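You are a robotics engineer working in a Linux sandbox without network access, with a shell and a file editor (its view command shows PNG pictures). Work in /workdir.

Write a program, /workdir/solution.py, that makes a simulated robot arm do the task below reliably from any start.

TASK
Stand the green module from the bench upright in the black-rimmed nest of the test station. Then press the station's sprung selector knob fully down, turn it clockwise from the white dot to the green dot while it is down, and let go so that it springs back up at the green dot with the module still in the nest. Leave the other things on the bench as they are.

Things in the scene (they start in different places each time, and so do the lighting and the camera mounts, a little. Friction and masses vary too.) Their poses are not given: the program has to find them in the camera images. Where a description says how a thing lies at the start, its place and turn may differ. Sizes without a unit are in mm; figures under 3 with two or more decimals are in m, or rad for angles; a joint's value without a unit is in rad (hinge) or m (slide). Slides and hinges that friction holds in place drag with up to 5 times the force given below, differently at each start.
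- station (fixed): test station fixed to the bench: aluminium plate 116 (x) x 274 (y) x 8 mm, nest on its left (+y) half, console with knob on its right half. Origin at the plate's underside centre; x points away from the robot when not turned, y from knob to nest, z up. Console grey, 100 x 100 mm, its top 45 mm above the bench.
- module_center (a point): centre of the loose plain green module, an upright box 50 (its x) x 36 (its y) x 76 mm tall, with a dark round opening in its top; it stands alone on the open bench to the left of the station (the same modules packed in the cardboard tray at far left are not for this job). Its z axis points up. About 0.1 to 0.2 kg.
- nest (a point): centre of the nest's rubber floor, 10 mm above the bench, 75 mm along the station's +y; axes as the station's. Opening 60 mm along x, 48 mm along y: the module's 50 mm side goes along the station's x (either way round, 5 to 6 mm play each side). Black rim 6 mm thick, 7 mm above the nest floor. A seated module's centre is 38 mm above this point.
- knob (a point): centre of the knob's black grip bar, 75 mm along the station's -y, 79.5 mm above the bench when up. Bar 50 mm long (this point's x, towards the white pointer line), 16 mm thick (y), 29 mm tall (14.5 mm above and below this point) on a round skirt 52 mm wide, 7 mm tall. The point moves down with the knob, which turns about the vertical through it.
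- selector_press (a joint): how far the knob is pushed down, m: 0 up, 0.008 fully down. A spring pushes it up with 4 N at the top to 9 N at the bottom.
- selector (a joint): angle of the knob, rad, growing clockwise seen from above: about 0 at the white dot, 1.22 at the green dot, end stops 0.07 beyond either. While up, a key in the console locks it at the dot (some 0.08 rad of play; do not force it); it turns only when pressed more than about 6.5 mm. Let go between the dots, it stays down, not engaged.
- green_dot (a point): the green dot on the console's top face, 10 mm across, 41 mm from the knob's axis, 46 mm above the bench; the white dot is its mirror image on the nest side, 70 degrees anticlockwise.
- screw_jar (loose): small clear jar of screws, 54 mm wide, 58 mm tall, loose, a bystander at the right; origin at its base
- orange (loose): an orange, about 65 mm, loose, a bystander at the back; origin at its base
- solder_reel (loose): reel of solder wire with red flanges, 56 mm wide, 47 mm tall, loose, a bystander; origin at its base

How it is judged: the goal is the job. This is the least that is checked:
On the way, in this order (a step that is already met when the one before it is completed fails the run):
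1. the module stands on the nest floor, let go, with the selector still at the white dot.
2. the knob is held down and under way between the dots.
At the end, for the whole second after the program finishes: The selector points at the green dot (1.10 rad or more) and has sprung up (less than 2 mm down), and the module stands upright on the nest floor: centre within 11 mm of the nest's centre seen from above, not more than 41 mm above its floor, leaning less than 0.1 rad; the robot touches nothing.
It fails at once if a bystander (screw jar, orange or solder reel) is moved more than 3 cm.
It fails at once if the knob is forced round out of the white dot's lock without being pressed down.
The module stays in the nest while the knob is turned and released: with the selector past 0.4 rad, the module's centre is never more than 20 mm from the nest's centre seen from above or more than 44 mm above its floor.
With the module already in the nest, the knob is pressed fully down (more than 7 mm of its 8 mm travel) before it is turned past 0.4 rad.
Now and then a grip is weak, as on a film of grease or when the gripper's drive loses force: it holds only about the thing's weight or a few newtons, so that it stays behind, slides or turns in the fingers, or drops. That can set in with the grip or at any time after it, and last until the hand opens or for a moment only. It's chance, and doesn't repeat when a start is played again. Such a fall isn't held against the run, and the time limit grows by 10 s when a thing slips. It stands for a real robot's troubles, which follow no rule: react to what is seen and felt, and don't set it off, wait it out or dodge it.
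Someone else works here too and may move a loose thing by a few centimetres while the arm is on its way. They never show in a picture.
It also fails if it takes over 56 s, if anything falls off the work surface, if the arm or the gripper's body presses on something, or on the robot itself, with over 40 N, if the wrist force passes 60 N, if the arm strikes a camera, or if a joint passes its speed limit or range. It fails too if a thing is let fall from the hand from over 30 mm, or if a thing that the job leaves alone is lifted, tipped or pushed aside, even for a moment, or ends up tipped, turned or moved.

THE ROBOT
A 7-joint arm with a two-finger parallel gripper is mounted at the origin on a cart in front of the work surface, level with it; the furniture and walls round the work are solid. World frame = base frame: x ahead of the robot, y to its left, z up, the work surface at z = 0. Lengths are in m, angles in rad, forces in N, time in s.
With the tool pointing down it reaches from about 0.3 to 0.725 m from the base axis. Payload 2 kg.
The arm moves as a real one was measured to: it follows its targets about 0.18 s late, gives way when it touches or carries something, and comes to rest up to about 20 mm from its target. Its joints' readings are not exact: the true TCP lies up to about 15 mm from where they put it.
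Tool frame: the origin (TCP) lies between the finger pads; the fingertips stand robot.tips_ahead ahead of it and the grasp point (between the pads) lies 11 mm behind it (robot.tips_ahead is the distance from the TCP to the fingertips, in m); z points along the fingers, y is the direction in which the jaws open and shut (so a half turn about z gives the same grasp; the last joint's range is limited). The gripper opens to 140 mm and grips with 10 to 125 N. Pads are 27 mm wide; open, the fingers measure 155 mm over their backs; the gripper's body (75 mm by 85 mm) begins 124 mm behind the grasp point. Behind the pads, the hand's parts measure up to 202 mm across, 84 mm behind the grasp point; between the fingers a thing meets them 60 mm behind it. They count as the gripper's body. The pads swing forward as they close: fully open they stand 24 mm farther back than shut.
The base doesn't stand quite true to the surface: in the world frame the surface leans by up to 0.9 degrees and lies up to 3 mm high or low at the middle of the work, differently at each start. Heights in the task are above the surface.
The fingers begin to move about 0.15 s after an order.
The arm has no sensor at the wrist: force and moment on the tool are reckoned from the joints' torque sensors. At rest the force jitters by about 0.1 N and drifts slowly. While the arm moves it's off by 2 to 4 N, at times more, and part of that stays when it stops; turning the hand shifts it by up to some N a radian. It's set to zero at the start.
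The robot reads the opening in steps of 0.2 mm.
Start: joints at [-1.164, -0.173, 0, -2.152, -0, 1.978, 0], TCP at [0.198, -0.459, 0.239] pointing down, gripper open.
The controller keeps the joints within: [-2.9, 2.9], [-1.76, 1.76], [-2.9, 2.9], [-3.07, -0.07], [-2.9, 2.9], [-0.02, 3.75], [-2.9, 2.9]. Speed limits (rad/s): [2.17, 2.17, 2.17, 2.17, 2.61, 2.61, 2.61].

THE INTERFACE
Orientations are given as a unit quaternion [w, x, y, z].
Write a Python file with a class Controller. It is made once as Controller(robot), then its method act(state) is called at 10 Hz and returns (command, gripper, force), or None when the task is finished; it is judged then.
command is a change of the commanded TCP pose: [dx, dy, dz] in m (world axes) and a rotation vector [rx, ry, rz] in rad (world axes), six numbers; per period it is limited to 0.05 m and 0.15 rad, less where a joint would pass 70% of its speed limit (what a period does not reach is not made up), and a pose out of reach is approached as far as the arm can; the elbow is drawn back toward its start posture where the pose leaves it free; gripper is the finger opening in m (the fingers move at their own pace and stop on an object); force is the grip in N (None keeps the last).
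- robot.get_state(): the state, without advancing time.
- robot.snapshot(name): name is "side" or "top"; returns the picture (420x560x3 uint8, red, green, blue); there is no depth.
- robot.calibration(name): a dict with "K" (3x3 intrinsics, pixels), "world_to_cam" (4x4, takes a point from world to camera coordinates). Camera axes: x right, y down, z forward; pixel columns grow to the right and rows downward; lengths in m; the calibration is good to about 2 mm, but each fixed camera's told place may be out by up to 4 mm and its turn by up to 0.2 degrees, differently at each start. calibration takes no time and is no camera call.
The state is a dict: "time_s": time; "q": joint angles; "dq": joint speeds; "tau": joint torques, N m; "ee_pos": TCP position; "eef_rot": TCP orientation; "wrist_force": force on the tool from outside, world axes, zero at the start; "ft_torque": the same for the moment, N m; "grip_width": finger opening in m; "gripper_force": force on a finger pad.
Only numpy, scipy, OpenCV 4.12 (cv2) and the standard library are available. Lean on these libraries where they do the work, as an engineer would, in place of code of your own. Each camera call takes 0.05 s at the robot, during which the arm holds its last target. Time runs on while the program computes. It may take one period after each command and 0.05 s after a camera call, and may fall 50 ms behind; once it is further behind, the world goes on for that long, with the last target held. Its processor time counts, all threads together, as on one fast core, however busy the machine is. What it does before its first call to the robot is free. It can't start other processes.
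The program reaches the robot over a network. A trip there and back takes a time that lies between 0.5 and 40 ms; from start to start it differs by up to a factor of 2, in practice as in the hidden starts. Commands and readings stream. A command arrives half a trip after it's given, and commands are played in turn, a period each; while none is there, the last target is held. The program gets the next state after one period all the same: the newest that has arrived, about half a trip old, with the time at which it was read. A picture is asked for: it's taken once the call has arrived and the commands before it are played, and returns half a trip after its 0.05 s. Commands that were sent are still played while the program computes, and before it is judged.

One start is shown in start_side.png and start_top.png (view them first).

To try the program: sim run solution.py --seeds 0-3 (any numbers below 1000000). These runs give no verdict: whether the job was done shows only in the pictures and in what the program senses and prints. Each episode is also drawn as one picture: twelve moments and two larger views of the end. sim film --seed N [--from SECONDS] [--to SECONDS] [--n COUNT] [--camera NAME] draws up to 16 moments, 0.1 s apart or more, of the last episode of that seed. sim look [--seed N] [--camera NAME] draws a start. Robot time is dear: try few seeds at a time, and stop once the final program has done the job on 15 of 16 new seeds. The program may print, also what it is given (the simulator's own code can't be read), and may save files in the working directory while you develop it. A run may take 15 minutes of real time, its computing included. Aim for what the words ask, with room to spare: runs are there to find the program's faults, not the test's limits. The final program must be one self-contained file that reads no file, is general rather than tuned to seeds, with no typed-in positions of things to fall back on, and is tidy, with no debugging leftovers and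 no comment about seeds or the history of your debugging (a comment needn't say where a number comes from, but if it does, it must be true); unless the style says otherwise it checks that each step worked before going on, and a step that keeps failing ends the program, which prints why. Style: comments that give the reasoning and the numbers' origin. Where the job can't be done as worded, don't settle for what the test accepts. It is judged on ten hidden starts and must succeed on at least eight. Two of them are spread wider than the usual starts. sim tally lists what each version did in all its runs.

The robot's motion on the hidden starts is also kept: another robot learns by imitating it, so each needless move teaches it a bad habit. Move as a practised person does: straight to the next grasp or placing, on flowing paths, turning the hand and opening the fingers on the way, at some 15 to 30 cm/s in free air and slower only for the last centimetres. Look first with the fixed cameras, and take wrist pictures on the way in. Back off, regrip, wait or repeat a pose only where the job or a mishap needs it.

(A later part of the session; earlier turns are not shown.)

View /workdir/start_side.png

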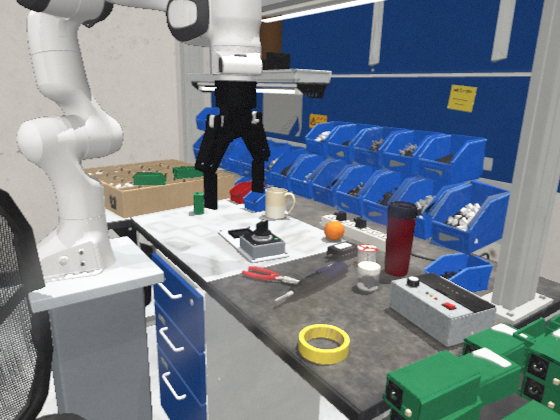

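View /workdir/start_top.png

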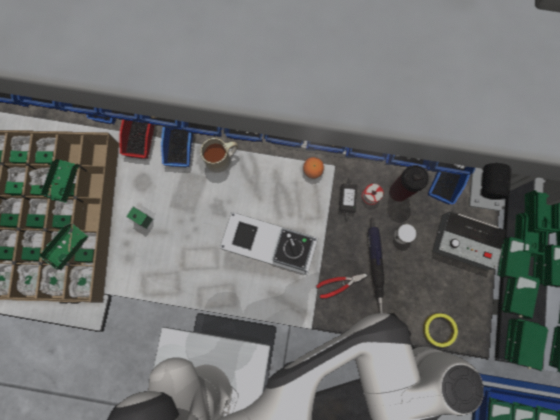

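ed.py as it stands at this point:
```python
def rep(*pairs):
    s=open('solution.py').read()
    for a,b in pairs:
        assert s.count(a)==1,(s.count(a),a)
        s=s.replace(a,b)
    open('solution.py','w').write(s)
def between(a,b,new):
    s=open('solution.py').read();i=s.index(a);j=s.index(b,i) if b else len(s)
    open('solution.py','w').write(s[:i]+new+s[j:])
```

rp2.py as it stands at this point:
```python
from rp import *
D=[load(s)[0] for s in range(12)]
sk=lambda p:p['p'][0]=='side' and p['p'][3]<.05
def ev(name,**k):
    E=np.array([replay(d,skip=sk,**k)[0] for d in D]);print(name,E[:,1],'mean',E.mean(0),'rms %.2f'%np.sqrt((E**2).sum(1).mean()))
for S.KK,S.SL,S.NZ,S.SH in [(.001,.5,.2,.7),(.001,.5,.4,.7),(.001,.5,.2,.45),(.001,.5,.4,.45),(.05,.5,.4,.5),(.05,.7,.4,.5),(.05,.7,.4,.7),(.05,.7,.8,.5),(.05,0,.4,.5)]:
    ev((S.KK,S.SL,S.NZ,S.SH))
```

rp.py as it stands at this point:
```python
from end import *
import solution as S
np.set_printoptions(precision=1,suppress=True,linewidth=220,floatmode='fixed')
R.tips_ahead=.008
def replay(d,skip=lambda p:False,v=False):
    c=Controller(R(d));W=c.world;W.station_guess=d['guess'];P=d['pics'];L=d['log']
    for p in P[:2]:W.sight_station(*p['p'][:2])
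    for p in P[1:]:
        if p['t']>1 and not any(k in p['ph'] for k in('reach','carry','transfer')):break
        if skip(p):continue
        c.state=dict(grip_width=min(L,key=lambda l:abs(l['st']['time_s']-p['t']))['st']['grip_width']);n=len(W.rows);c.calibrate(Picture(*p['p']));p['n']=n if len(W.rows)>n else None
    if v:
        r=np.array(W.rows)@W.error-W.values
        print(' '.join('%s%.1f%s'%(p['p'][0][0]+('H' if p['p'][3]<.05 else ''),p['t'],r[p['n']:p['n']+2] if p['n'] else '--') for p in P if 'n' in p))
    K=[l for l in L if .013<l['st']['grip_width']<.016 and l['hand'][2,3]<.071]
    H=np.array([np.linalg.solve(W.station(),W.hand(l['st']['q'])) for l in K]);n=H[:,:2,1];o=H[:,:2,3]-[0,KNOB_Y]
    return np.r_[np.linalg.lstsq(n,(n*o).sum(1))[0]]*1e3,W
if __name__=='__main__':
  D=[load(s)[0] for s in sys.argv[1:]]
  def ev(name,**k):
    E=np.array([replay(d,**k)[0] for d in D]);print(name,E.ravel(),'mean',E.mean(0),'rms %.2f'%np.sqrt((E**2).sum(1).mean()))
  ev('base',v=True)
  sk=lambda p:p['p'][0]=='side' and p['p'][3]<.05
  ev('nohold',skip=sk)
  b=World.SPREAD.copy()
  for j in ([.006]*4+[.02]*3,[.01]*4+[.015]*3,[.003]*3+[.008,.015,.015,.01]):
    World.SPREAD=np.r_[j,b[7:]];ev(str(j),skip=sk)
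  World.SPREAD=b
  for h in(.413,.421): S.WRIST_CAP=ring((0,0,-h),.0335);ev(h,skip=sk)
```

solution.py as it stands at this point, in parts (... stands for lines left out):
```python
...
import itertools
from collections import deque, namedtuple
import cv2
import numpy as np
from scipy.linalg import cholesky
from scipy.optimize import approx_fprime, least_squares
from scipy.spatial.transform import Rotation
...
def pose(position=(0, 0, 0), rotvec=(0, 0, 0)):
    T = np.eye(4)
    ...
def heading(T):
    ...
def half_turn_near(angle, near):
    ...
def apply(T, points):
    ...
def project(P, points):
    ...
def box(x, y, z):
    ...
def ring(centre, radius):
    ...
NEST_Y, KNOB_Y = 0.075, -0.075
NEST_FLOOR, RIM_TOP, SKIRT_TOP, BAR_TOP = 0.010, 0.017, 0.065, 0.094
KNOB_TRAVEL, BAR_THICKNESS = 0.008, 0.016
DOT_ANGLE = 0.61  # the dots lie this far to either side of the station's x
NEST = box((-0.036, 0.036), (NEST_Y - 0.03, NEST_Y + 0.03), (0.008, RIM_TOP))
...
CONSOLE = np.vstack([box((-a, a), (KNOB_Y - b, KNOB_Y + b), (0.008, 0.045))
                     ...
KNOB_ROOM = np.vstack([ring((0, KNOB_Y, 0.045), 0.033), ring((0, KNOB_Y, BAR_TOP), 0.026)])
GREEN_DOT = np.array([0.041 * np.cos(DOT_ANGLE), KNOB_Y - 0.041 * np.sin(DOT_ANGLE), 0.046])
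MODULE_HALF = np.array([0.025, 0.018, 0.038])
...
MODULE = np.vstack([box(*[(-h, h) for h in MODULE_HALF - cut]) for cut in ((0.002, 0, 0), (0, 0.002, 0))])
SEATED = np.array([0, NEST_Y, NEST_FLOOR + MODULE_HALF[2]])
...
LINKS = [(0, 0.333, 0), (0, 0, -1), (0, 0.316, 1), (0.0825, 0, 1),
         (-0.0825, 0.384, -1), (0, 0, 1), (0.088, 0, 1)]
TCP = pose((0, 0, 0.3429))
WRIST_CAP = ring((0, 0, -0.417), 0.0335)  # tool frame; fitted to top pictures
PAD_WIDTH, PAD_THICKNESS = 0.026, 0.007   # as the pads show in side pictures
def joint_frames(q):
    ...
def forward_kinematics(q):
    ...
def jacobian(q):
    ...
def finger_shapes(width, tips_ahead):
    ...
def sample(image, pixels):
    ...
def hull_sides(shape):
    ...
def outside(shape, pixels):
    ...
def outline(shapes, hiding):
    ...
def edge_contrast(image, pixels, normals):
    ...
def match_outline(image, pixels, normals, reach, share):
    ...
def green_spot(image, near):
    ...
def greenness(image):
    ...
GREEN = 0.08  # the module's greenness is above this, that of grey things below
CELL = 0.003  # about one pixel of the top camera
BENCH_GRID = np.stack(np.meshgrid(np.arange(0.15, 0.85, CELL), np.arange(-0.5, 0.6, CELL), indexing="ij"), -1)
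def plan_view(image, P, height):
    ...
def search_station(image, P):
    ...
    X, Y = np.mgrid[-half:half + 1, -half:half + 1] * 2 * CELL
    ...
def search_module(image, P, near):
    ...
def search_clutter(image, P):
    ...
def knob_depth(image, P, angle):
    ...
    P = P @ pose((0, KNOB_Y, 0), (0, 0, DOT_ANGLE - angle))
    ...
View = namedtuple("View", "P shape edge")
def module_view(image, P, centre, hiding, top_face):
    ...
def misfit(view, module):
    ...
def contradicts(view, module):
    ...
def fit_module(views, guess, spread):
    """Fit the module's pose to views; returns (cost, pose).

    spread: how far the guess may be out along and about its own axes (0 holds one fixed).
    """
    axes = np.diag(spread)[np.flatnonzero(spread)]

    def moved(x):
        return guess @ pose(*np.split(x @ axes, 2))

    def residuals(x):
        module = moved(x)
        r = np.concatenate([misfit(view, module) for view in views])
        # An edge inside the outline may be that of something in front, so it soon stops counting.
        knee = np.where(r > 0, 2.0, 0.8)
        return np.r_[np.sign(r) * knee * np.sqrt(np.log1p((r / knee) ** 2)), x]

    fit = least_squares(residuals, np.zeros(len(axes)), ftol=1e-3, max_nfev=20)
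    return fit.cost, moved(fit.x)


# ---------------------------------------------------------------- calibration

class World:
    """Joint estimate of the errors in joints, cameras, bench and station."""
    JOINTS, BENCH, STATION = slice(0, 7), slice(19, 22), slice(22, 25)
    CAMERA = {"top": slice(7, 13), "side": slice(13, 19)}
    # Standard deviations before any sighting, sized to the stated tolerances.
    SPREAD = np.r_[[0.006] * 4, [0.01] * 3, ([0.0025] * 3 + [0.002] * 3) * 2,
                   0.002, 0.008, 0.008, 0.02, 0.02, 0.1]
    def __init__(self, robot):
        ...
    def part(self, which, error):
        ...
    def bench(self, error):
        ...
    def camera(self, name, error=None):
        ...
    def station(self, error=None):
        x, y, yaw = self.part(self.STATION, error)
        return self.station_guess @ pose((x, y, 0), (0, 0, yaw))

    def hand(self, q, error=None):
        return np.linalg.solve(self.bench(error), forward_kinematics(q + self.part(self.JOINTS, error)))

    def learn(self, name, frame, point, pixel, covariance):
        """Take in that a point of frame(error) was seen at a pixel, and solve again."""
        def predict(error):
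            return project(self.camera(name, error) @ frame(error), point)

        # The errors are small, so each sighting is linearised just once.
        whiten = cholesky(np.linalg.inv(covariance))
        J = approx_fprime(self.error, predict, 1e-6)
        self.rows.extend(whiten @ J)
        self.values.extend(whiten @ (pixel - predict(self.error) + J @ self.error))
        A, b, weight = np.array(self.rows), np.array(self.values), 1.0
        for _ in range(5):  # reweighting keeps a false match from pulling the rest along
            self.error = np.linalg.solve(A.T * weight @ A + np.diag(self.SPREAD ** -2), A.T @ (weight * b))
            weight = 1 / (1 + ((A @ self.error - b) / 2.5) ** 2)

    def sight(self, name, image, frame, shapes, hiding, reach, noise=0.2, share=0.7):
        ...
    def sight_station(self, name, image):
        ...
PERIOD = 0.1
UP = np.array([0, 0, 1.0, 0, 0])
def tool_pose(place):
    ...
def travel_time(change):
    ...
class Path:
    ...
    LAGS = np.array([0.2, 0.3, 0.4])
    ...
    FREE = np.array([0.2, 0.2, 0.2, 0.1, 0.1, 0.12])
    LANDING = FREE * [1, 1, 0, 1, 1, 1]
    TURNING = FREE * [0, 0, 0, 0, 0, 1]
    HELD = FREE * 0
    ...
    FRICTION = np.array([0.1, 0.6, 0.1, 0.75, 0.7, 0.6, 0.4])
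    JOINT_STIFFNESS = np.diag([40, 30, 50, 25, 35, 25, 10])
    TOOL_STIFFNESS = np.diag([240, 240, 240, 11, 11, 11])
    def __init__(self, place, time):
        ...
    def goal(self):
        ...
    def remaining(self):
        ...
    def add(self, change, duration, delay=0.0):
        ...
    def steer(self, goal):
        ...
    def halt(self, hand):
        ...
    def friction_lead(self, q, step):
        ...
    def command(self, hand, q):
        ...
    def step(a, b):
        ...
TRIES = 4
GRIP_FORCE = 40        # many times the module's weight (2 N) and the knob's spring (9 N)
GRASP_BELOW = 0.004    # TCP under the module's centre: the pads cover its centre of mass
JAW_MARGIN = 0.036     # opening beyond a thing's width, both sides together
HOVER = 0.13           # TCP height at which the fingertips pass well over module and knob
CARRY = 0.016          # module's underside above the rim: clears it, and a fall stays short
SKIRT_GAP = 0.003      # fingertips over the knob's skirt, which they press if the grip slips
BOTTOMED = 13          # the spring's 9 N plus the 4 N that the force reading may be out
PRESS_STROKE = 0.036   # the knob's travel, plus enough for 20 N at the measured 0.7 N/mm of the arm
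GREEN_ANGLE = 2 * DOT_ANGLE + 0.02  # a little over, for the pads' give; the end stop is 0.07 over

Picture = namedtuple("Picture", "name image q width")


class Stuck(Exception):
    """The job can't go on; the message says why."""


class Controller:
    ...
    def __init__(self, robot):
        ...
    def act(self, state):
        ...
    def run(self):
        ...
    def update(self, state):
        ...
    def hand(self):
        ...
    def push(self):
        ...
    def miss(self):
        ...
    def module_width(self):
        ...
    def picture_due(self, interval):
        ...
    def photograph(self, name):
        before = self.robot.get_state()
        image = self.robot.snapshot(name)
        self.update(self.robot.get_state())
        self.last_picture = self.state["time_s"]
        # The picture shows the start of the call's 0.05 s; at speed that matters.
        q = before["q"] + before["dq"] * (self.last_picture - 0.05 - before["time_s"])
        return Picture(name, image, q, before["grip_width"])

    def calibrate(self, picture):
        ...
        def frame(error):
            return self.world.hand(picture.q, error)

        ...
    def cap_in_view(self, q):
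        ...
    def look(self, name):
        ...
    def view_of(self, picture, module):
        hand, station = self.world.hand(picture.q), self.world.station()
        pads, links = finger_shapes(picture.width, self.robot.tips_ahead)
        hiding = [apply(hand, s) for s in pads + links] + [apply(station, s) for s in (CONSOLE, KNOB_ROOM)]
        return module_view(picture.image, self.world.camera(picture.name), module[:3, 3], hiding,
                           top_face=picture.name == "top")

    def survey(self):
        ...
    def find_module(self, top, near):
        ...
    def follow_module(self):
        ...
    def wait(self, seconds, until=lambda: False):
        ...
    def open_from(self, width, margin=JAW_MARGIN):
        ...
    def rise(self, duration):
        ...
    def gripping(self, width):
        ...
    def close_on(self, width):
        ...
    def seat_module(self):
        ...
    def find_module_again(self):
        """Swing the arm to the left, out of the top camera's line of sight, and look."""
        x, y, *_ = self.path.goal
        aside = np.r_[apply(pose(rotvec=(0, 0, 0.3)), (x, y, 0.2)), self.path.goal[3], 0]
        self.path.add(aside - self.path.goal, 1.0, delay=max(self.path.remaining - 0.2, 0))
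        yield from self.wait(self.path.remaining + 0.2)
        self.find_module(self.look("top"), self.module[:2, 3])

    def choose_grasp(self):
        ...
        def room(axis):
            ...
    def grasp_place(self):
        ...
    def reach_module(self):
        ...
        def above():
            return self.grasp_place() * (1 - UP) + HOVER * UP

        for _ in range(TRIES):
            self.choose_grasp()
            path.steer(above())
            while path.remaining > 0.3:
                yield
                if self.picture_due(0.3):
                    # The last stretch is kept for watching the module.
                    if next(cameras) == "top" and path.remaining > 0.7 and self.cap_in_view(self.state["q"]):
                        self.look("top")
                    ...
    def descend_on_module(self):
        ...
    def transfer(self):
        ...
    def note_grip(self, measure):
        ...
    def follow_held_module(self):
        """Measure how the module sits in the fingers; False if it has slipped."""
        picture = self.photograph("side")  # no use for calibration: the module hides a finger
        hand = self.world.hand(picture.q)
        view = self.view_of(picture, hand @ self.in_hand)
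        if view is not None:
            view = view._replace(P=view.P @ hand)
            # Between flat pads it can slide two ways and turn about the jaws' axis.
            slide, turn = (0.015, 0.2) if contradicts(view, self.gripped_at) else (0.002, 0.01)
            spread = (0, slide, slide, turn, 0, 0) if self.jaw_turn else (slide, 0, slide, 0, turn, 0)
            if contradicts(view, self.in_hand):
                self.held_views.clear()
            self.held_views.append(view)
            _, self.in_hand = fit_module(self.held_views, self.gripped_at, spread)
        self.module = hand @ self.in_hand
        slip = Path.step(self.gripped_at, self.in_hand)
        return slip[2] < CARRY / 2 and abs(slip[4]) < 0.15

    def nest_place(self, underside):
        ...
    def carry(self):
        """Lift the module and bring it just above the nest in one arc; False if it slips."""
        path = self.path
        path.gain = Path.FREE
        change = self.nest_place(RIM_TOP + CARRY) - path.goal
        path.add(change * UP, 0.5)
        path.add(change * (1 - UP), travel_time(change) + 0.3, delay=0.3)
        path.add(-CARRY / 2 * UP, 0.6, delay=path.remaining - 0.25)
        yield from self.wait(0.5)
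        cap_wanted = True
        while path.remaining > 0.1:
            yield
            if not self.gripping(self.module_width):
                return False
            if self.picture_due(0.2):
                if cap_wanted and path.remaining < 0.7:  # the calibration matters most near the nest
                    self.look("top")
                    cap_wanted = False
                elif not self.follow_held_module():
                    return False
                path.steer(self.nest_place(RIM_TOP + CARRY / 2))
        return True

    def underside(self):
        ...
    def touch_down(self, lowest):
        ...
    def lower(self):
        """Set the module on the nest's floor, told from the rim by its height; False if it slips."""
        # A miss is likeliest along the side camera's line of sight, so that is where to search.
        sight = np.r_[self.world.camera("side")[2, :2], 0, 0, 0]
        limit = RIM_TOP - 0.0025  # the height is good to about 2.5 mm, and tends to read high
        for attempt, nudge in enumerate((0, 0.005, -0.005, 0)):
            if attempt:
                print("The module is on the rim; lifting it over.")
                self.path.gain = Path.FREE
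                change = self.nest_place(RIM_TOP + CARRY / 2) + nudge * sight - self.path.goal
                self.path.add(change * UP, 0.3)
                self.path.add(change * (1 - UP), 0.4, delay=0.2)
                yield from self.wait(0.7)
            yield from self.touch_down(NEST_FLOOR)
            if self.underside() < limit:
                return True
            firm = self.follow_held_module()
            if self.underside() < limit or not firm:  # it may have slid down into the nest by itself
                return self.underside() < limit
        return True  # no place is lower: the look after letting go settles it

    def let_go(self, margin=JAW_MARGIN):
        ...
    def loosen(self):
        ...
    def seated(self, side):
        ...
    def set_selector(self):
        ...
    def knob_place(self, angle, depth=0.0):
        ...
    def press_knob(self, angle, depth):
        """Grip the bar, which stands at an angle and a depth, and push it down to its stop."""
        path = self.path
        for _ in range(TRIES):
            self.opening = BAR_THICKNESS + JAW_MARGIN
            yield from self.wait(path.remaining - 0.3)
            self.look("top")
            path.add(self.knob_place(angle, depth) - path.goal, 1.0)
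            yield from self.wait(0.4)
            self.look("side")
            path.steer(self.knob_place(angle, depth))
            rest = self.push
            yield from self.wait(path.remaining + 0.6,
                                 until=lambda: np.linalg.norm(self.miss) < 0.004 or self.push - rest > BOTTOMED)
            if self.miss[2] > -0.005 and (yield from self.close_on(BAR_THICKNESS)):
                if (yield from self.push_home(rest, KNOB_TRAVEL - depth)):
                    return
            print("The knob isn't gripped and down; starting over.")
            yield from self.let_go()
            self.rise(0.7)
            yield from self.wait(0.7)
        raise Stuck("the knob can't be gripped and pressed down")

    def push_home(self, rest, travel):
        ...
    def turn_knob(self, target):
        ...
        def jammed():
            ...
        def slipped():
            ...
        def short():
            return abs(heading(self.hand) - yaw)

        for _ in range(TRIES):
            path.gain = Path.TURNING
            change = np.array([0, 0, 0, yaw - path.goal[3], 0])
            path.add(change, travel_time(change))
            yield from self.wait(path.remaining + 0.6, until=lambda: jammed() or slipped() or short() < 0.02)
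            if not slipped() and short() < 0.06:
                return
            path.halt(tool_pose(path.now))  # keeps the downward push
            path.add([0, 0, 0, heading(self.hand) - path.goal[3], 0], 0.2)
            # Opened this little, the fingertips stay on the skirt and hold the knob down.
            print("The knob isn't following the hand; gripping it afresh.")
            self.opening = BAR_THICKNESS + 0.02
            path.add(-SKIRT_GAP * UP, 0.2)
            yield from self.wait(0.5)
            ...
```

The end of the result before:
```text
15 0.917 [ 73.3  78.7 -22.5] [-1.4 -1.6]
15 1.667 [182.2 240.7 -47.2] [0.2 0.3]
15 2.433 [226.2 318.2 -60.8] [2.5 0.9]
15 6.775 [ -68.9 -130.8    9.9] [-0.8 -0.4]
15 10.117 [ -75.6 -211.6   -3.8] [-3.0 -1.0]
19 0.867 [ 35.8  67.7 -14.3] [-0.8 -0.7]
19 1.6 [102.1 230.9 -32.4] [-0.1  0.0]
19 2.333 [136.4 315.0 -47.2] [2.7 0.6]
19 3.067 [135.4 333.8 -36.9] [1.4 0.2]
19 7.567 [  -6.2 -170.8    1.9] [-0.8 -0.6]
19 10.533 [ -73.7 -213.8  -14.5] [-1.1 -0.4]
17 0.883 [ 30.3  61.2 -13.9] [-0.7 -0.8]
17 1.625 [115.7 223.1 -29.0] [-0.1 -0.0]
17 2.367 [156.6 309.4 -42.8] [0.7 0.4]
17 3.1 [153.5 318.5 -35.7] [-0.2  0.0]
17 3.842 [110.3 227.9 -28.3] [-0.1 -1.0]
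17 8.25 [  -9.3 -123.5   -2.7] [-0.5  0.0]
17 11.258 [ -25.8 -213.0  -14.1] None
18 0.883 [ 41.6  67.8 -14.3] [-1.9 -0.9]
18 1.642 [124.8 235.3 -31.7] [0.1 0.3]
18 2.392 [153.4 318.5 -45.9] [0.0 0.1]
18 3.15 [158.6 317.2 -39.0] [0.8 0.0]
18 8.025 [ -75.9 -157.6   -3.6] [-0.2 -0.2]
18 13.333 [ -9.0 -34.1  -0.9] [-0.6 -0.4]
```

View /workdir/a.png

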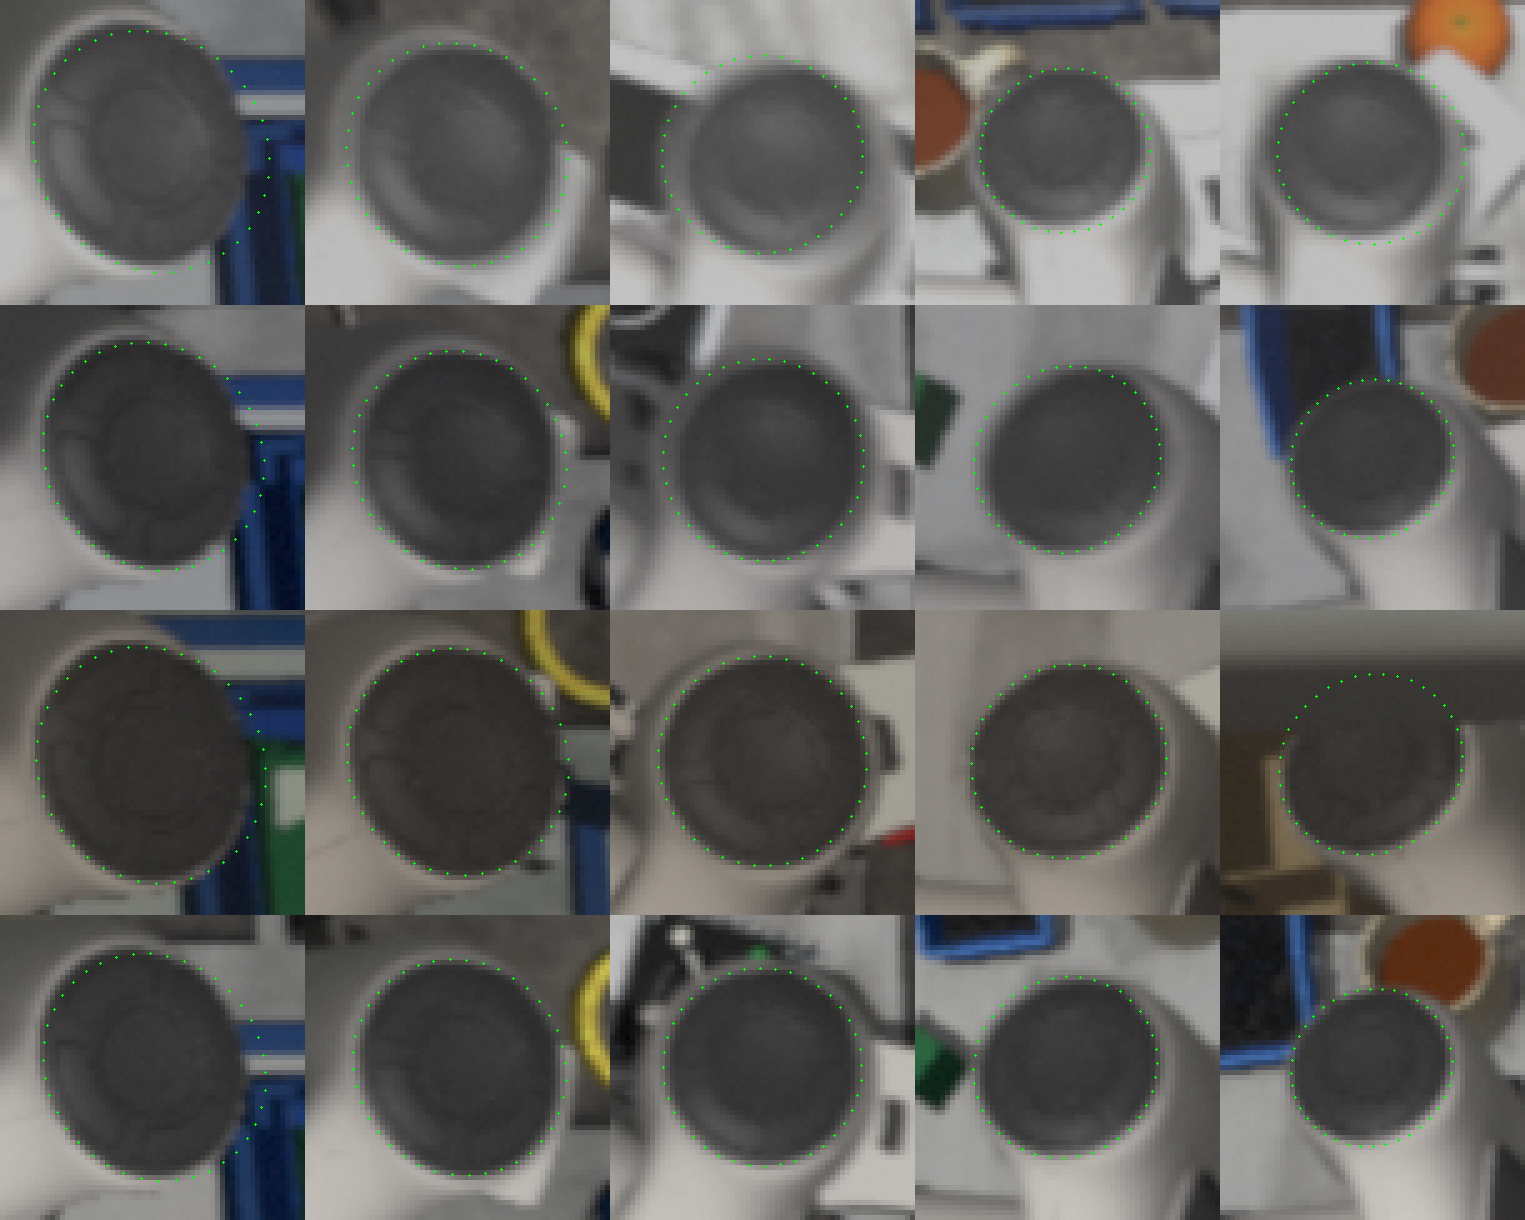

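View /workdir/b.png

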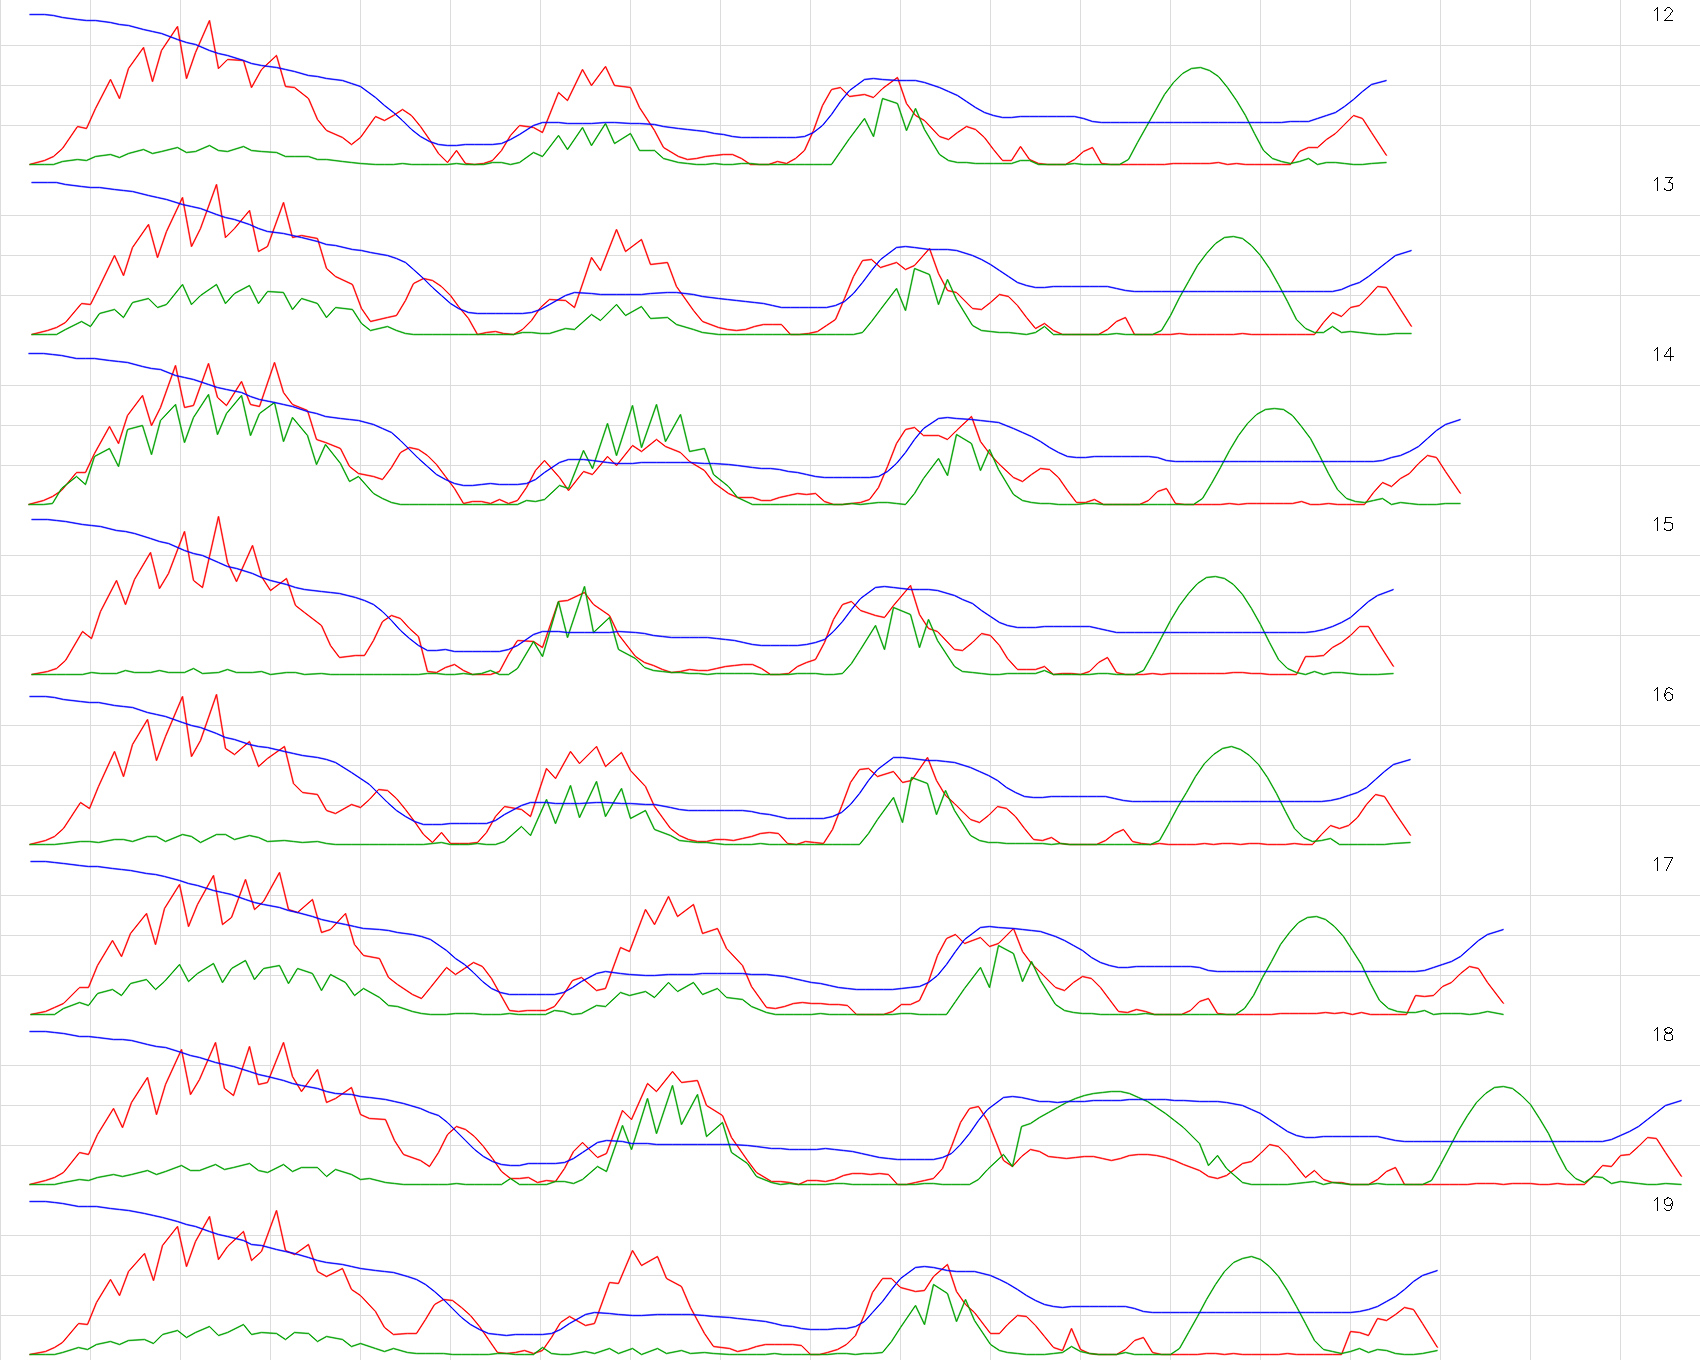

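```bash
cd /workdir; python3 - <<'E'
from ed import *
rep(('''slice(13, 19)}
''','''slice(13, 19)}
    BLUR = {"top": 25, "side": 26}  # a moving thing shows where it was half an exposure earlier
'''),('0.02, 0.02, 0.1]','0.02, 0.02, 0.1, 0.012, 0.012]'),
('''    def learn(self''','''    def hand_in(self, picture, error=None):
        return self.hand(picture.q - picture.dq * self.part(self.BLUR[picture.name], error), error)

    def learn(self'''),
('"name image q width"','"name image q width dq"'),('before["grip_width"])','before["grip_width"], before["dq"])'),
('self.world.hand(picture.q, error)','self.world.hand_in(picture, error)'),
('hand, station = self.world.hand(picture.q)','hand, station = self.world.hand_in(picture)'),
('hand = self.world.hand(picture.q)','hand = self.world.hand_in(picture)'),
('''                if self.picture_due(0.3):
                    # The last''','''                # Each picture holds the arm up a little, so they are spaced out.
                if self.picture_due(0.4 if path.remaining > 1 else 0.3):
                    # The last'''),
('        cap_wanted = True\n',''),
('''                if cap_wanted and path.remaining < 0.7:  # the calibration matters most near the nest
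                    self.look("top")
                    cap_wanted = False
                elif not self.follow_held_module():
                    return False
                path.steer(self.nest_place(RIM_TOP + CARRY / 2))
''','''                if not self.follow_held_module():
                    return False
                path.steer(self.nest_place(RIM_TOP + CARRY / 2))
        self.look("top")  # slow and over the nest: the most telling sighting of the cap
        path.steer(self.nest_place(RIM_TOP + CARRY / 2))
'''),('while path.remaining > 0.1:','while path.remaining > 0.2:'),
('''            self.look("top")
            path.add(self.knob''','''            path.add(self.knob'''),
('''                print("The module is on the rim; lifting it over.")
''','''                print("The module is on the rim; lifting it over.")
                self.look("top")
'''),
('''            yield from self.wait(0.4)
            self.look("side")''','''            yield from self.wait(0.5)
            self.look("side")'''))
E
sed -i "s/c.calibrate(Picture(\*p\['p'\]))/c.calibrate(Picture(*(p['p']+([l for l in L if l['st']['time_s']<p['t']+.01 or l is L[0]][-1]['st']['dq'],))[:5]))/" rp.py
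cat > rp2.py <<'E'
from rp import *
D=[load(s)[0] for s in range(20)]
sk=lambda p:p['p'][0]=='side' and p['p'][3]<.055
b=World.SPREAD.copy()
for t in ([1e-5]*2,[.012,1e-5],[.012]*2):
    World.SPREAD=np.r_[b[:25],t];r=[replay(d,skip=sk) for d in D];E=np.array([x[0] for x in r]);print(t,E[:,1],'mean',E.mean(0),'rms %.2f'%np.sqrt((E**2).sum(1).mean()))
print(np.array([x[1].error[25:] for x in r]).T*1e3)
E
python3 rp2.py; sed -n '/^TRIES/,$p' solution.py
```

```text
[1e-05, 1e-05] [ 0.7 -0.3 -1.0 -0.2  1.6  0.4 -3.4 -1.8  0.0  1.3 -3.1  0.3  0.6  0.3  0.4 -2.0  0.3  0.5 -2.2 -0.6] mean [ 0.9 -0.4] rms 1.82
[0.012, 1e-05] [ 0.5 -0.4  0.5 -1.0  0.2  0.1 -3.3 -1.9  0.3  1.3 -3.0  3.2  0.4  0.4  0.3  0.4 -0.0  1.1 -1.9  1.4] mean [ 1.0 -0.1] rms 1.90
[0.012, 0.012] [ 0.4 -0.4  0.5 -1.1  0.2  0.1 -3.2 -1.9  0.3  1.3 -3.0  3.5  0.4  0.3  0.3  1.0  0.0  1.1 -1.9  1.4] mean [ 1.0 -0.0] rms 1.92
[[-1.2 -0.6  7.7 -3.0 -5.5 -2.1  0.8 -0.4  2.9  0.5  1.0 12.3 -1.4  1.0 -1.1 14.6 -1.6  3.5  2.7 11.3]
 [ 2.5 -3.1  2.1 -5.3  2.2  3.5  6.8 -1.3  2.9  6.2 -2.0  1.2 -1.4 -8.4  2.5  0.8  2.4 -1.2 -0.4 -3.4]]
TRIES = 4
GRIP_FORCE = 40        # many times the module's weight (2 N) and the knob's spring (9 N)
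GRASP_BELOW = 0.004    # TCP under the module's centre: the pads cover its centre of mass
JAW_MARGIN = 0.036     # opening beyond a thing's width, both sides together
HOVER = 0.13           # TCP height at which the fingertips pass well over module and knob
CARRY = 0.016          # module's underside above the rim: clears it, and a fall stays short
SKIRT_GAP = 0.003      # fingertips over the knob's skirt, which they press if the grip slips
BOTTOMED = 13          # the spring's 9 N plus the 4 N that the force reading may be out
PRESS_STROKE = 0.036   # the knob's travel, plus enough for 20 N at the measured 0.7 N/mm of the arm
GREEN_ANGLE = 2 * DOT_ANGLE + 0.02  # a little over, for the pads' give; the end stop is 0.07 over

Picture = namedtuple("Picture", "name image q width dq")


class Stuck(Exception):
    """The job can't go on; the message says why."""


class Controller:
    """The steps are generators: each `yield` lets one period pass."""

    def __init__(self, robot):
        self.robot = robot
        self.world = World(robot)
        self.state = self.path = self.opening = None
        self.module = None    # the module's pose while it stands free
        self.stereo_pose = None  # its pose when both cameras last saw it clearly
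        self.top_view = None  # the view of it from above, for as long as it hasn't moved
        self.in_hand = None   # its pose in the tool frame while it is held
        self.jaw_turn = 0.0   # the hand's turn against it: 0 grips its 36 mm, pi/2 its 50 mm
        self.grasp_yaw = None
        self.gripped_at = None             # in_hand as it was when the fingers closed
        self.held_views = deque(maxlen=4)  # the latest side views since then
        self.clutter = None
        self.hand_seen = set()             # the cameras that have found the hand
        self.last_picture = 0.0
        self.job = self.run()

    def act(self, state):
        self.update(state)
        try:
            next(self.job)
        except StopIteration:
            return None
        except Stuck as reason:
            print(f"Stopped: {reason}.")
            return None
        return self.path.command(self.hand, self.state["q"]), self.opening, GRIP_FORCE

    def run(self):
        self.survey()
        yield from self.seat_module()
        yield from self.set_selector()
        print("Done: the module is in the nest and the selector is up at the green dot.")

    # ------------------------------------------------------------ senses

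    def update(self, state):
        self.state = state
        if self.path:
            self.path.time = state["time_s"]

    @property
    def hand(self):
        return self.world.hand(self.state["q"])

    @property
    def push(self):
        """Upward force on the tool."""
        return self.state["wrist_force"][2]

    @property
    def miss(self):
        """From the hand to the path's goal."""
        return self.path.goal[:3] - self.hand[:3, 3]

    @property
    def module_width(self):
        return 2 * MODULE_HALF[0 if self.jaw_turn else 1]

    def picture_due(self, interval):
        return self.state["time_s"] - self.last_picture > interval - PERIOD / 2

    def photograph(self, name):
        before = self.robot.get_state()
        image = self.robot.snapshot(name)
        self.update(self.robot.get_state())
        self.last_picture = self.state["time_s"]
        # The picture shows the start of the call's 0.05 s; at speed that matters.
        q = before["q"] + before["dq"] * (self.last_picture - 0.05 - before["time_s"])
        return Picture(name, image, q, before["grip_width"], before["dq"])

    def calibrate(self, picture):
        """Refine the calibration from where the hand shows in a picture."""
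        def frame(error):
            return self.world.hand_in(picture, error)

        first = picture.name not in self.hand_seen
        reach = 12 if first else 3
        if picture.name == "side":
            still = abs(picture.width - self.state["grip_width"]) < 0.001
            pads, links = finger_shapes(picture.width, self.robot.tips_ahead)
            found = still and self.world.sight("side", picture.image, frame, pads, links, reach)
        else:
            # The shelf may hide half the cap, which will do once its place is roughly known.
            found = self.cap_in_view(picture.q) and self.world.sight(
                "top", picture.image, frame, [WRIST_CAP], [], reach, noise=0.4, share=0.7 if first else 0.45)
        if found:
            self.hand_seen.add(picture.name)

    def cap_in_view(self, q):
        """False at a slant of over 27 degrees, where the cap's dome hides its far edge."""
        P = self.world.camera("top") @ self.world.hand(q)
        ray = np.linalg.solve(P[:, :3], apply(P, WRIST_CAP.mean(0)))
        return np.hypot(*ray[:2]) < 0.5 * ray[2]

    def look(self, name):
        picture = self.photograph(name)
        self.calibrate(picture)
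        return picture

    def view_of(self, picture, module):
        hand, station = self.world.hand_in(picture), self.world.station()
        pads, links = finger_shapes(picture.width, self.robot.tips_ahead)
        hiding = [apply(hand, s) for s in pads + links] + [apply(station, s) for s in (CONSOLE, KNOB_ROOM)]
        return module_view(picture.image, self.world.camera(picture.name), module[:3, 3], hiding,
                           top_face=picture.name == "top")

    def survey(self):
        """Find the station and the module before the arm moves."""
        top, side = self.photograph("top"), self.photograph("side")
        self.world.station_guess = search_station(top.image, self.world.camera("top"))
        if self.world.station_guess is None or self.world.sight_station("top", top.image) < 1:
            raise Stuck("the station isn't in the top picture")
        self.world.sight_station("side", side.image)
        self.calibrate(side)
        self.clutter = search_clutter(top.image, self.world.camera("top"))
        # The tray's modules lie farther from the nest than the loose one.
        self.find_module(top, apply(self.world.station(), SEATED)[:2])
        self.update(self.robot.get_state())
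        self.path = Path(np.r_[self.hand[:3, 3], heading(self.hand), 0], self.state["time_s"])

    def find_module(self, top, near):
        """Find the module in a top picture in which the arm is clear of it."""
        place = search_module(top.image, self.world.camera("top"), near)
        view = None if place is None else self.view_of(top, pose((*place, MODULE_HALF[2])))
        if view is None:
            raise Stuck("the module isn't in the top picture")
        guesses = [pose((*place, MODULE_HALF[2]), (0, 0, turn)) for turn in np.arange(4) * np.pi / 4]
        _, self.module = min((fit_module([view], g, (0.02, 0.02, 0, 0, 0, 0.5)) for g in guesses),
                             key=lambda fit: fit[0])
        if misfit(view, self.module).mean() > 1.3:  # its sides are much larger than its top
            raise Stuck("the module has fallen over")
        self.top_view, self.stereo_pose = view, None

    def follow_module(self):
        """Look at the standing module from the side; True if it has been moved.

        The top camera can't do this, as the approaching arm hides and shades the module.
        """
        before = self.module
        side = self.view_of(self.look("side"), before)
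        if side is None or len(side.edge) < 35:  # half of it is behind a finger
            return False
        # This view gives the place well across the line of sight. Along it, it does so only
        # once both cameras together have fixed the height of the bench under the module.
        guess, depth_doubt = (before, 0.025) if self.stereo_pose is None else (self.stereo_pose, 0.011)
        _, seen = fit_module([side], guess, (0.03, 0.03, 0, 0, 0, 0.05))
        shift = (seen - before)[:2, 3]
        sight = side.P[2, :2] / np.hypot(*side.P[2, :2])
        moved = np.hypot(shift @ sight / depth_doubt, shift @ [sight[1], -sight[0]] / 0.006) > 1
        if moved:
            self.top_view = None
        if self.top_view is None:
            self.module = seen
        else:
            top = self.top_view._replace(P=self.world.camera("top"))  # with the latest calibration
            _, self.module = fit_module([top, side], before, (0.02, 0.02, 0.003, 0, 0, 0.02))
            self.stereo_pose = self.module
        return moved

    # ------------------------------------------------------------ small motions

    def wait(self, seconds, until=lambda: False):
        end = self.path.time + seconds - PERIOD / 2
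        while self.path.time < end and not until():
            yield

    def open_from(self, width, margin=JAW_MARGIN):
        self.opening = width + margin
        yield from self.wait(0.6, until=lambda: self.state["grip_width"] > width + 0.002)

    def rise(self, duration):
        self.path.gain = Path.FREE
        self.path.add((HOVER - self.path.goal[2]) * UP, duration)

    def gripping(self, width):
        return abs(self.state["grip_width"] + 0.001 - width) < 0.003  # the pads sink in about 1 mm

    def close_on(self, width):
        """Close the fingers; True if they stop on a thing of that width."""
        self.opening = 0.0
        yield from self.wait(0.2)
        self.path.gain = Path.HELD
        yield from self.wait(0.7, until=lambda: self.state["grip_width"] < width + 0.001)
        yield
        return self.gripping(width)

    # ------------------------------------------------------------ the module

    def seat_module(self):
        """Ends with the module checked in the nest and the hand on its way to the knob."""
        for attempt in range(TRIES):
            if attempt:
                yield from self.find_module_again()
            yield from self.reach_module()
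            if "side" not in self.hand_seen:
                raise Stuck("the side camera can't find the fingers, so the nest can't be hit")
            placed = yield from self.transfer()
            yield from self.let_go()
            self.rise(0.8)
            if placed:
                # The trailing finger must be above the module before the hand moves off.
                change = (self.knob_place(0) - self.path.goal) * (1 - UP)
                self.path.add(change, travel_time(change) + 0.2, delay=0.45)
                yield from self.wait(0.9)
                if self.seated(self.look("side")):
                    return
            print("The module isn't in the nest; fetching it again.")
        raise Stuck("the module won't stand in the nest")

    def find_module_again(self):
        """Swing the arm to the left, out of the top camera's line of sight, and look."""
        x, y, *_ = self.path.goal
        aside = np.r_[apply(pose(rotvec=(0, 0, 0.3)), (x, y, 0.2)), self.path.goal[3], 0]
        self.path.add(aside - self.path.goal, 1.0, delay=max(self.path.remaining - 0.2, 0))
        yield from self.wait(self.path.remaining + 0.2)
        self.find_module(self.look("top"), self.module[:2, 3])

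    def choose_grasp(self):
        """Grip across the 36 mm, unless only the other way leaves the hand room."""
        local = abs((self.clutter - self.module[:2, 3]) @ self.module[:2, :2])

        def room(axis):
            # In the pictures the knuckles stand 32 mm out from the pads and are 40 mm thick.
            half = np.full(2, 0.02)
            half[axis] = MODULE_HALF[axis] + JAW_MARGIN / 2 + 0.032
            return (local - half).max(1).min(initial=1)

        self.jaw_turn = np.pi / 2 if room(1) < min(room(0), 0.01) else 0.0
        self.opening = self.module_width + JAW_MARGIN
        # Of the two equal grasps, take the one that has less to turn on the way to the nest.
        self.grasp_yaw = half_turn_near(heading(self.module) + self.jaw_turn, heading(self.world.station()))

    def grasp_place(self):
        yaw = half_turn_near(heading(self.module) + self.jaw_turn, self.grasp_yaw)
        return np.r_[self.module[:3, 3], yaw, 0] - GRASP_BELOW * UP

    def reach_module(self):
        """Bring the open fingers round the module, watching that it stays put."""
        path, cameras = self.path, itertools.cycle(["side", "top"])

        def above():
            return self.grasp_place() * (1 - UP) + HOVER * UP

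        for _ in range(TRIES):
            self.choose_grasp()
            path.steer(above())
            while path.remaining > 0.3:
                yield
                # Each picture holds the arm up a little, so they are spaced out.
                if self.picture_due(0.4 if path.remaining > 1 else 0.3):
                    # The last stretch is kept for watching the module.
                    if next(cameras) == "top" and path.remaining > 0.7 and self.cap_in_view(self.state["q"]):
                        self.look("top")
                    elif self.follow_module():
                        print("The module has been moved; following it.")
                        self.choose_grasp()
                    path.steer(above())
            if (yield from self.descend_on_module()):
                return
            print("The module isn't where it was; aiming again.")
            path.halt(self.hand)
            self.rise(0.4)
            yield from self.wait(0.9, until=lambda: self.hand[2, 3] > HOVER - 0.025)
            self.follow_module()
        raise Stuck("the fingers can't get round the module")

    def descend_on_module(self):
        """False if the module is seen to have moved or a finger lands on something."""
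        path, rest = self.path, self.push
        path.add(self.grasp_place() - path.goal, 1.2)
        while path.remaining > -1 and self.push - rest < 10:
            yield
            if self.picture_due(0.3) and self.hand[2, 3] > HOVER - 0.025:  # still room to stop
                if self.follow_module():
                    return False
                path.steer(self.grasp_place())
            if np.linalg.norm(self.miss) < 0.006:  # the rest is covered before the fingers start
                return True
        return False

    def transfer(self):
        """Grip the module and set it on the nest's floor; False if it leaves the fingers."""
        for attempt in range(TRIES):
            if not (yield from self.close_on(self.module_width)):
                return False
            self.note_grip(measure=attempt > 0)
            if (yield from self.carry()) and (yield from self.lower()):
                return True
            self.path.halt(self.hand)
            if self.state["grip_width"] < self.module_width / 2:
                return False
            print("The module has slipped; gripping it afresh.")
            yield from self.loosen()
        raise Stuck("the module keeps slipping")

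    def note_grip(self, measure):
        """The closing jaws have centred and squared the module; along the pads it stayed put."""
        x, _, z = np.linalg.solve(self.hand, self.module)[:3, 3]
        self.gripped_at = self.in_hand = pose((x, 0, z), (np.pi, 0, 0)) @ pose(rotvec=(0, 0, -self.jaw_turn))
        self.held_views.clear()
        if measure:  # after a slip its place is known only roughly
            self.follow_held_module()
            self.gripped_at = self.in_hand

    def follow_held_module(self):
        """Measure how the module sits in the fingers; False if it has slipped."""
        picture = self.photograph("side")  # no use for calibration: the module hides a finger
        hand = self.world.hand_in(picture)
        view = self.view_of(picture, hand @ self.in_hand)
        if view is not None:
            view = view._replace(P=view.P @ hand)
            # Between flat pads it can slide two ways and turn about the jaws' axis.
            slide, turn = (0.015, 0.2) if contradicts(view, self.gripped_at) else (0.002, 0.01)
            spread = (0, slide, slide, turn, 0, 0) if self.jaw_turn else (slide, 0, slide, 0, turn, 0)
            if contradicts(view, self.in_hand):
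                self.held_views.clear()
            self.held_views.append(view)
            _, self.in_hand = fit_module(self.held_views, self.gripped_at, spread)
        self.module = hand @ self.in_hand
        slip = Path.step(self.gripped_at, self.in_hand)
        return slip[2] < CARRY / 2 and abs(slip[4]) < 0.15

    def nest_place(self, underside):
        """Where the hand holds the module upright over the nest with its underside at a height."""
        station = self.world.station()
        yaw = half_turn_near(heading(station) + self.jaw_turn, (heading(station) + self.grasp_yaw) / 2)
        pitch = np.arcsin(self.in_hand[0, 2])
        centre = apply(station, (0, NEST_Y, underside + MODULE_HALF[2]))
        return np.r_[centre - apply(tool_pose([0, 0, 0, yaw, pitch]), self.in_hand[:3, 3]), yaw, pitch]

    def carry(self):
        """Lift the module and bring it just above the nest in one arc; False if it slips."""
        path = self.path
        path.gain = Path.FREE
        change = self.nest_place(RIM_TOP + CARRY) - path.goal
        path.add(change * UP, 0.5)
        path.add(change * (1 - UP), travel_time(change) + 0.3, delay=0.3)
        path.add(-CARRY / 2 * UP, 0.6, delay=path.remaining - 0.25)
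        yield from self.wait(0.5)
        while path.remaining > 0.2:
            yield
            if not self.gripping(self.module_width):
                return False
            if self.picture_due(0.2):
                if not self.follow_held_module():
                    return False
                path.steer(self.nest_place(RIM_TOP + CARRY / 2))
        self.look("top")  # slow and over the nest: the most telling sighting of the cap
        path.steer(self.nest_place(RIM_TOP + CARRY / 2))
        return True

    def underside(self):
        return apply(self.hand @ self.in_hand, MODULE)[:, 2].min()

    def touch_down(self, lowest):
        """Sink at 2.5 cm/s until the module bears on something, or would be below a height."""
        self.path.gain = Path.LANDING
        rest = self.push
        for period in range(45):
            height = self.underside()
            if self.push - rest > 4.5 or height < lowest - 0.004:
                break
            # Hold back, for a while, outside a funnel that narrows to half the nest's play at the rim.
            aligned = np.hypot(*self.miss[:2]) < 0.0025 + 0.25 * (height - RIM_TOP)
            if aligned or height < RIM_TOP or period > 15:
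                self.path.add(-0.0025 * UP, PERIOD)
            yield
        self.path.gain = Path.HELD

    def lower(self):
        """Set the module on the nest's floor, told from the rim by its height; False if it slips."""
        # A miss is likeliest along the side camera's line of sight, so that is where to search.
        sight = np.r_[self.world.camera("side")[2, :2], 0, 0, 0]
        limit = RIM_TOP - 0.0025  # the height is good to about 2.5 mm, and tends to read high
        for attempt, nudge in enumerate((0, 0.005, -0.005, 0)):
            if attempt:
                print("The module is on the rim; lifting it over.")
                self.look("top")
                self.path.gain = Path.FREE
                change = self.nest_place(RIM_TOP + CARRY / 2) + nudge * sight - self.path.goal
                self.path.add(change * UP, 0.3)
                self.path.add(change * (1 - UP), 0.4, delay=0.2)
                yield from self.wait(0.7)
            yield from self.touch_down(NEST_FLOOR)
            if self.underside() < limit:
                return True
            firm = self.follow_held_module()
            if self.underside() < limit or not firm:  # it may have slid down into the nest by itself
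                return self.underside() < limit
        return True  # no place is lower: the look after letting go settles it

    def let_go(self, margin=JAW_MARGIN):
        """Open the fingers, easing off so that the hand doesn't drop as they let go."""
        self.path.add(-0.7 * self.miss[2] * UP, 0.2)
        yield from self.open_from(self.module_width, margin)

    def loosen(self):
        """Stand a slipped module down and slide back down it, the fingers too close for it to topple."""
        yield from self.wait(0.2)
        self.follow_held_module()
        if self.underside() > 0.003:
            yield from self.touch_down(0.0)
        yield from self.let_go(margin=0.016)
        yield from self.wait(0.2)
        self.held_views.clear()
        self.follow_held_module()
        self.path.gain = Path.FREE
        self.path.add(np.r_[self.module[:3, 3], self.path.goal[3], 0] - GRASP_BELOW * UP - self.path.goal, 0.5)
        yield from self.wait(0.7)

    def seated(self, side):
        """Does the side picture show the module upright on the nest's floor?"""
        nominal = self.world.station() @ pose(SEATED)
        view = self.view_of(side, nominal)
        if view is None:
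            return False
        _, self.module = fit_module([view], nominal, (0.002, 0.002, 0.003, 0.04, 0.04, 0.04))
        off = Path.step(nominal, self.module)
        return np.hypot(*off[:2]) < 0.009 and abs(off[2]) < 0.005 and np.hypot(*off[3:5]) < 0.09

    # ------------------------------------------------------------ the knob

    def set_selector(self):
        angle, depth = 0.0, 0.0
        # Should it stay down at the green dot, try a little to either side.
        for target in GREEN_ANGLE + np.array([0, 0.05, -0.05]):
            yield from self.press_knob(angle, depth)
            yield from self.turn_knob(target)
            # Ease off as the fingers open, so that they don't scrape over the skirt.
            self.path.add((KNOB_TRAVEL - self.miss[2]) * UP, 0.5)
            yield from self.wait(0.1)
            yield from self.open_from(BAR_THICKNESS)
            self.rise(0.7)
            yield from self.wait(0.9)
            side = self.photograph("side")
            if not self.seated(side):
                raise Stuck("the module has left the nest")
            # When up, the bar reads 0 to 3 mm low.
            if knob_depth(side.image, self.world.camera("side") @ self.world.station(), target) < 0.0055:
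                return
            print("The knob hasn't sprung up; adjusting it.")
            angle, depth = target, KNOB_TRAVEL
        raise Stuck("the knob won't spring up at the green dot")

    def knob_place(self, angle, depth=0.0):
        station = self.world.station()
        height = SKIRT_TOP - depth + SKIRT_GAP + self.robot.tips_ahead
        return np.r_[apply(station, (0, KNOB_Y, height)), heading(station) + DOT_ANGLE - angle, 0]

    def press_knob(self, angle, depth):
        """Grip the bar, which stands at an angle and a depth, and push it down to its stop."""
        path = self.path
        for _ in range(TRIES):
            self.opening = BAR_THICKNESS + JAW_MARGIN
            yield from self.wait(path.remaining - 0.3)
            path.add(self.knob_place(angle, depth) - path.goal, 1.0)
            yield from self.wait(0.5)
            self.look("side")
            path.steer(self.knob_place(angle, depth))
            rest = self.push
            yield from self.wait(path.remaining + 0.6,
                                 until=lambda: np.linalg.norm(self.miss) < 0.004 or self.push - rest > BOTTOMED)
            if self.miss[2] > -0.005 and (yield from self.close_on(BAR_THICKNESS)):
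                if (yield from self.push_home(rest, KNOB_TRAVEL - depth)):
                    return
            print("The knob isn't gripped and down; starting over.")
            yield from self.let_go()
            self.rise(0.7)
            yield from self.wait(0.7)
        raise Stuck("the knob can't be gripped and pressed down")

    def push_home(self, rest, travel):
        """True once the knob has gone down and stands still under more than its spring's force."""
        top = height = self.hand[2, 3]
        self.path.add(-(PRESS_STROKE - KNOB_TRAVEL + travel) * UP, 0.8)
        for _ in range(25):
            yield
            sunk, height = height - self.hand[2, 3], self.hand[2, 3]
            force = self.push - rest
            if force > BOTTOMED and sunk < 0.0005 and top - height > travel - 0.003:
                return True
            if self.path.remaining < -0.15 and force < 2 * BOTTOMED:
                self.path.add(-0.004 * UP, PERIOD)
        return False

    def turn_knob(self, target):
        """Turn the pressed knob to an angle. While the jaws stay shut on the bar, it turns as they do."""
        path, yaw = self.path, self.knob_place(target)[3]
        rest = self.state["ft_torque"][2]

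        def jammed():
            return abs(self.state["ft_torque"][2] - rest) > 2  # free turning reads under 1 N m

        def slipped():
            return not self.gripping(BAR_THICKNESS)

        def short():
            return abs(heading(self.hand) - yaw)

        for _ in range(TRIES):
            path.gain = Path.TURNING
            change = np.array([0, 0, 0, yaw - path.goal[3], 0])
            path.add(change, travel_time(change))
            yield from self.wait(path.remaining + 0.6, until=lambda: jammed() or slipped() or short() < 0.02)
            if not slipped() and short() < 0.06:
                return
            path.halt(tool_pose(path.now))  # keeps the downward push
            path.add([0, 0, 0, heading(self.hand) - path.goal[3], 0], 0.2)
            # Opened this little, the fingertips stay on the skirt and hold the knob down.
            print("The knob isn't following the hand; gripping it afresh.")
            self.opening = BAR_THICKNESS + 0.02
            path.add(-SKIRT_GAP * UP, 0.2)
            yield from self.wait(0.5)
            yield from self.close_on(BAR_THICKNESS)
        raise Stuck("the knob won't turn")
```

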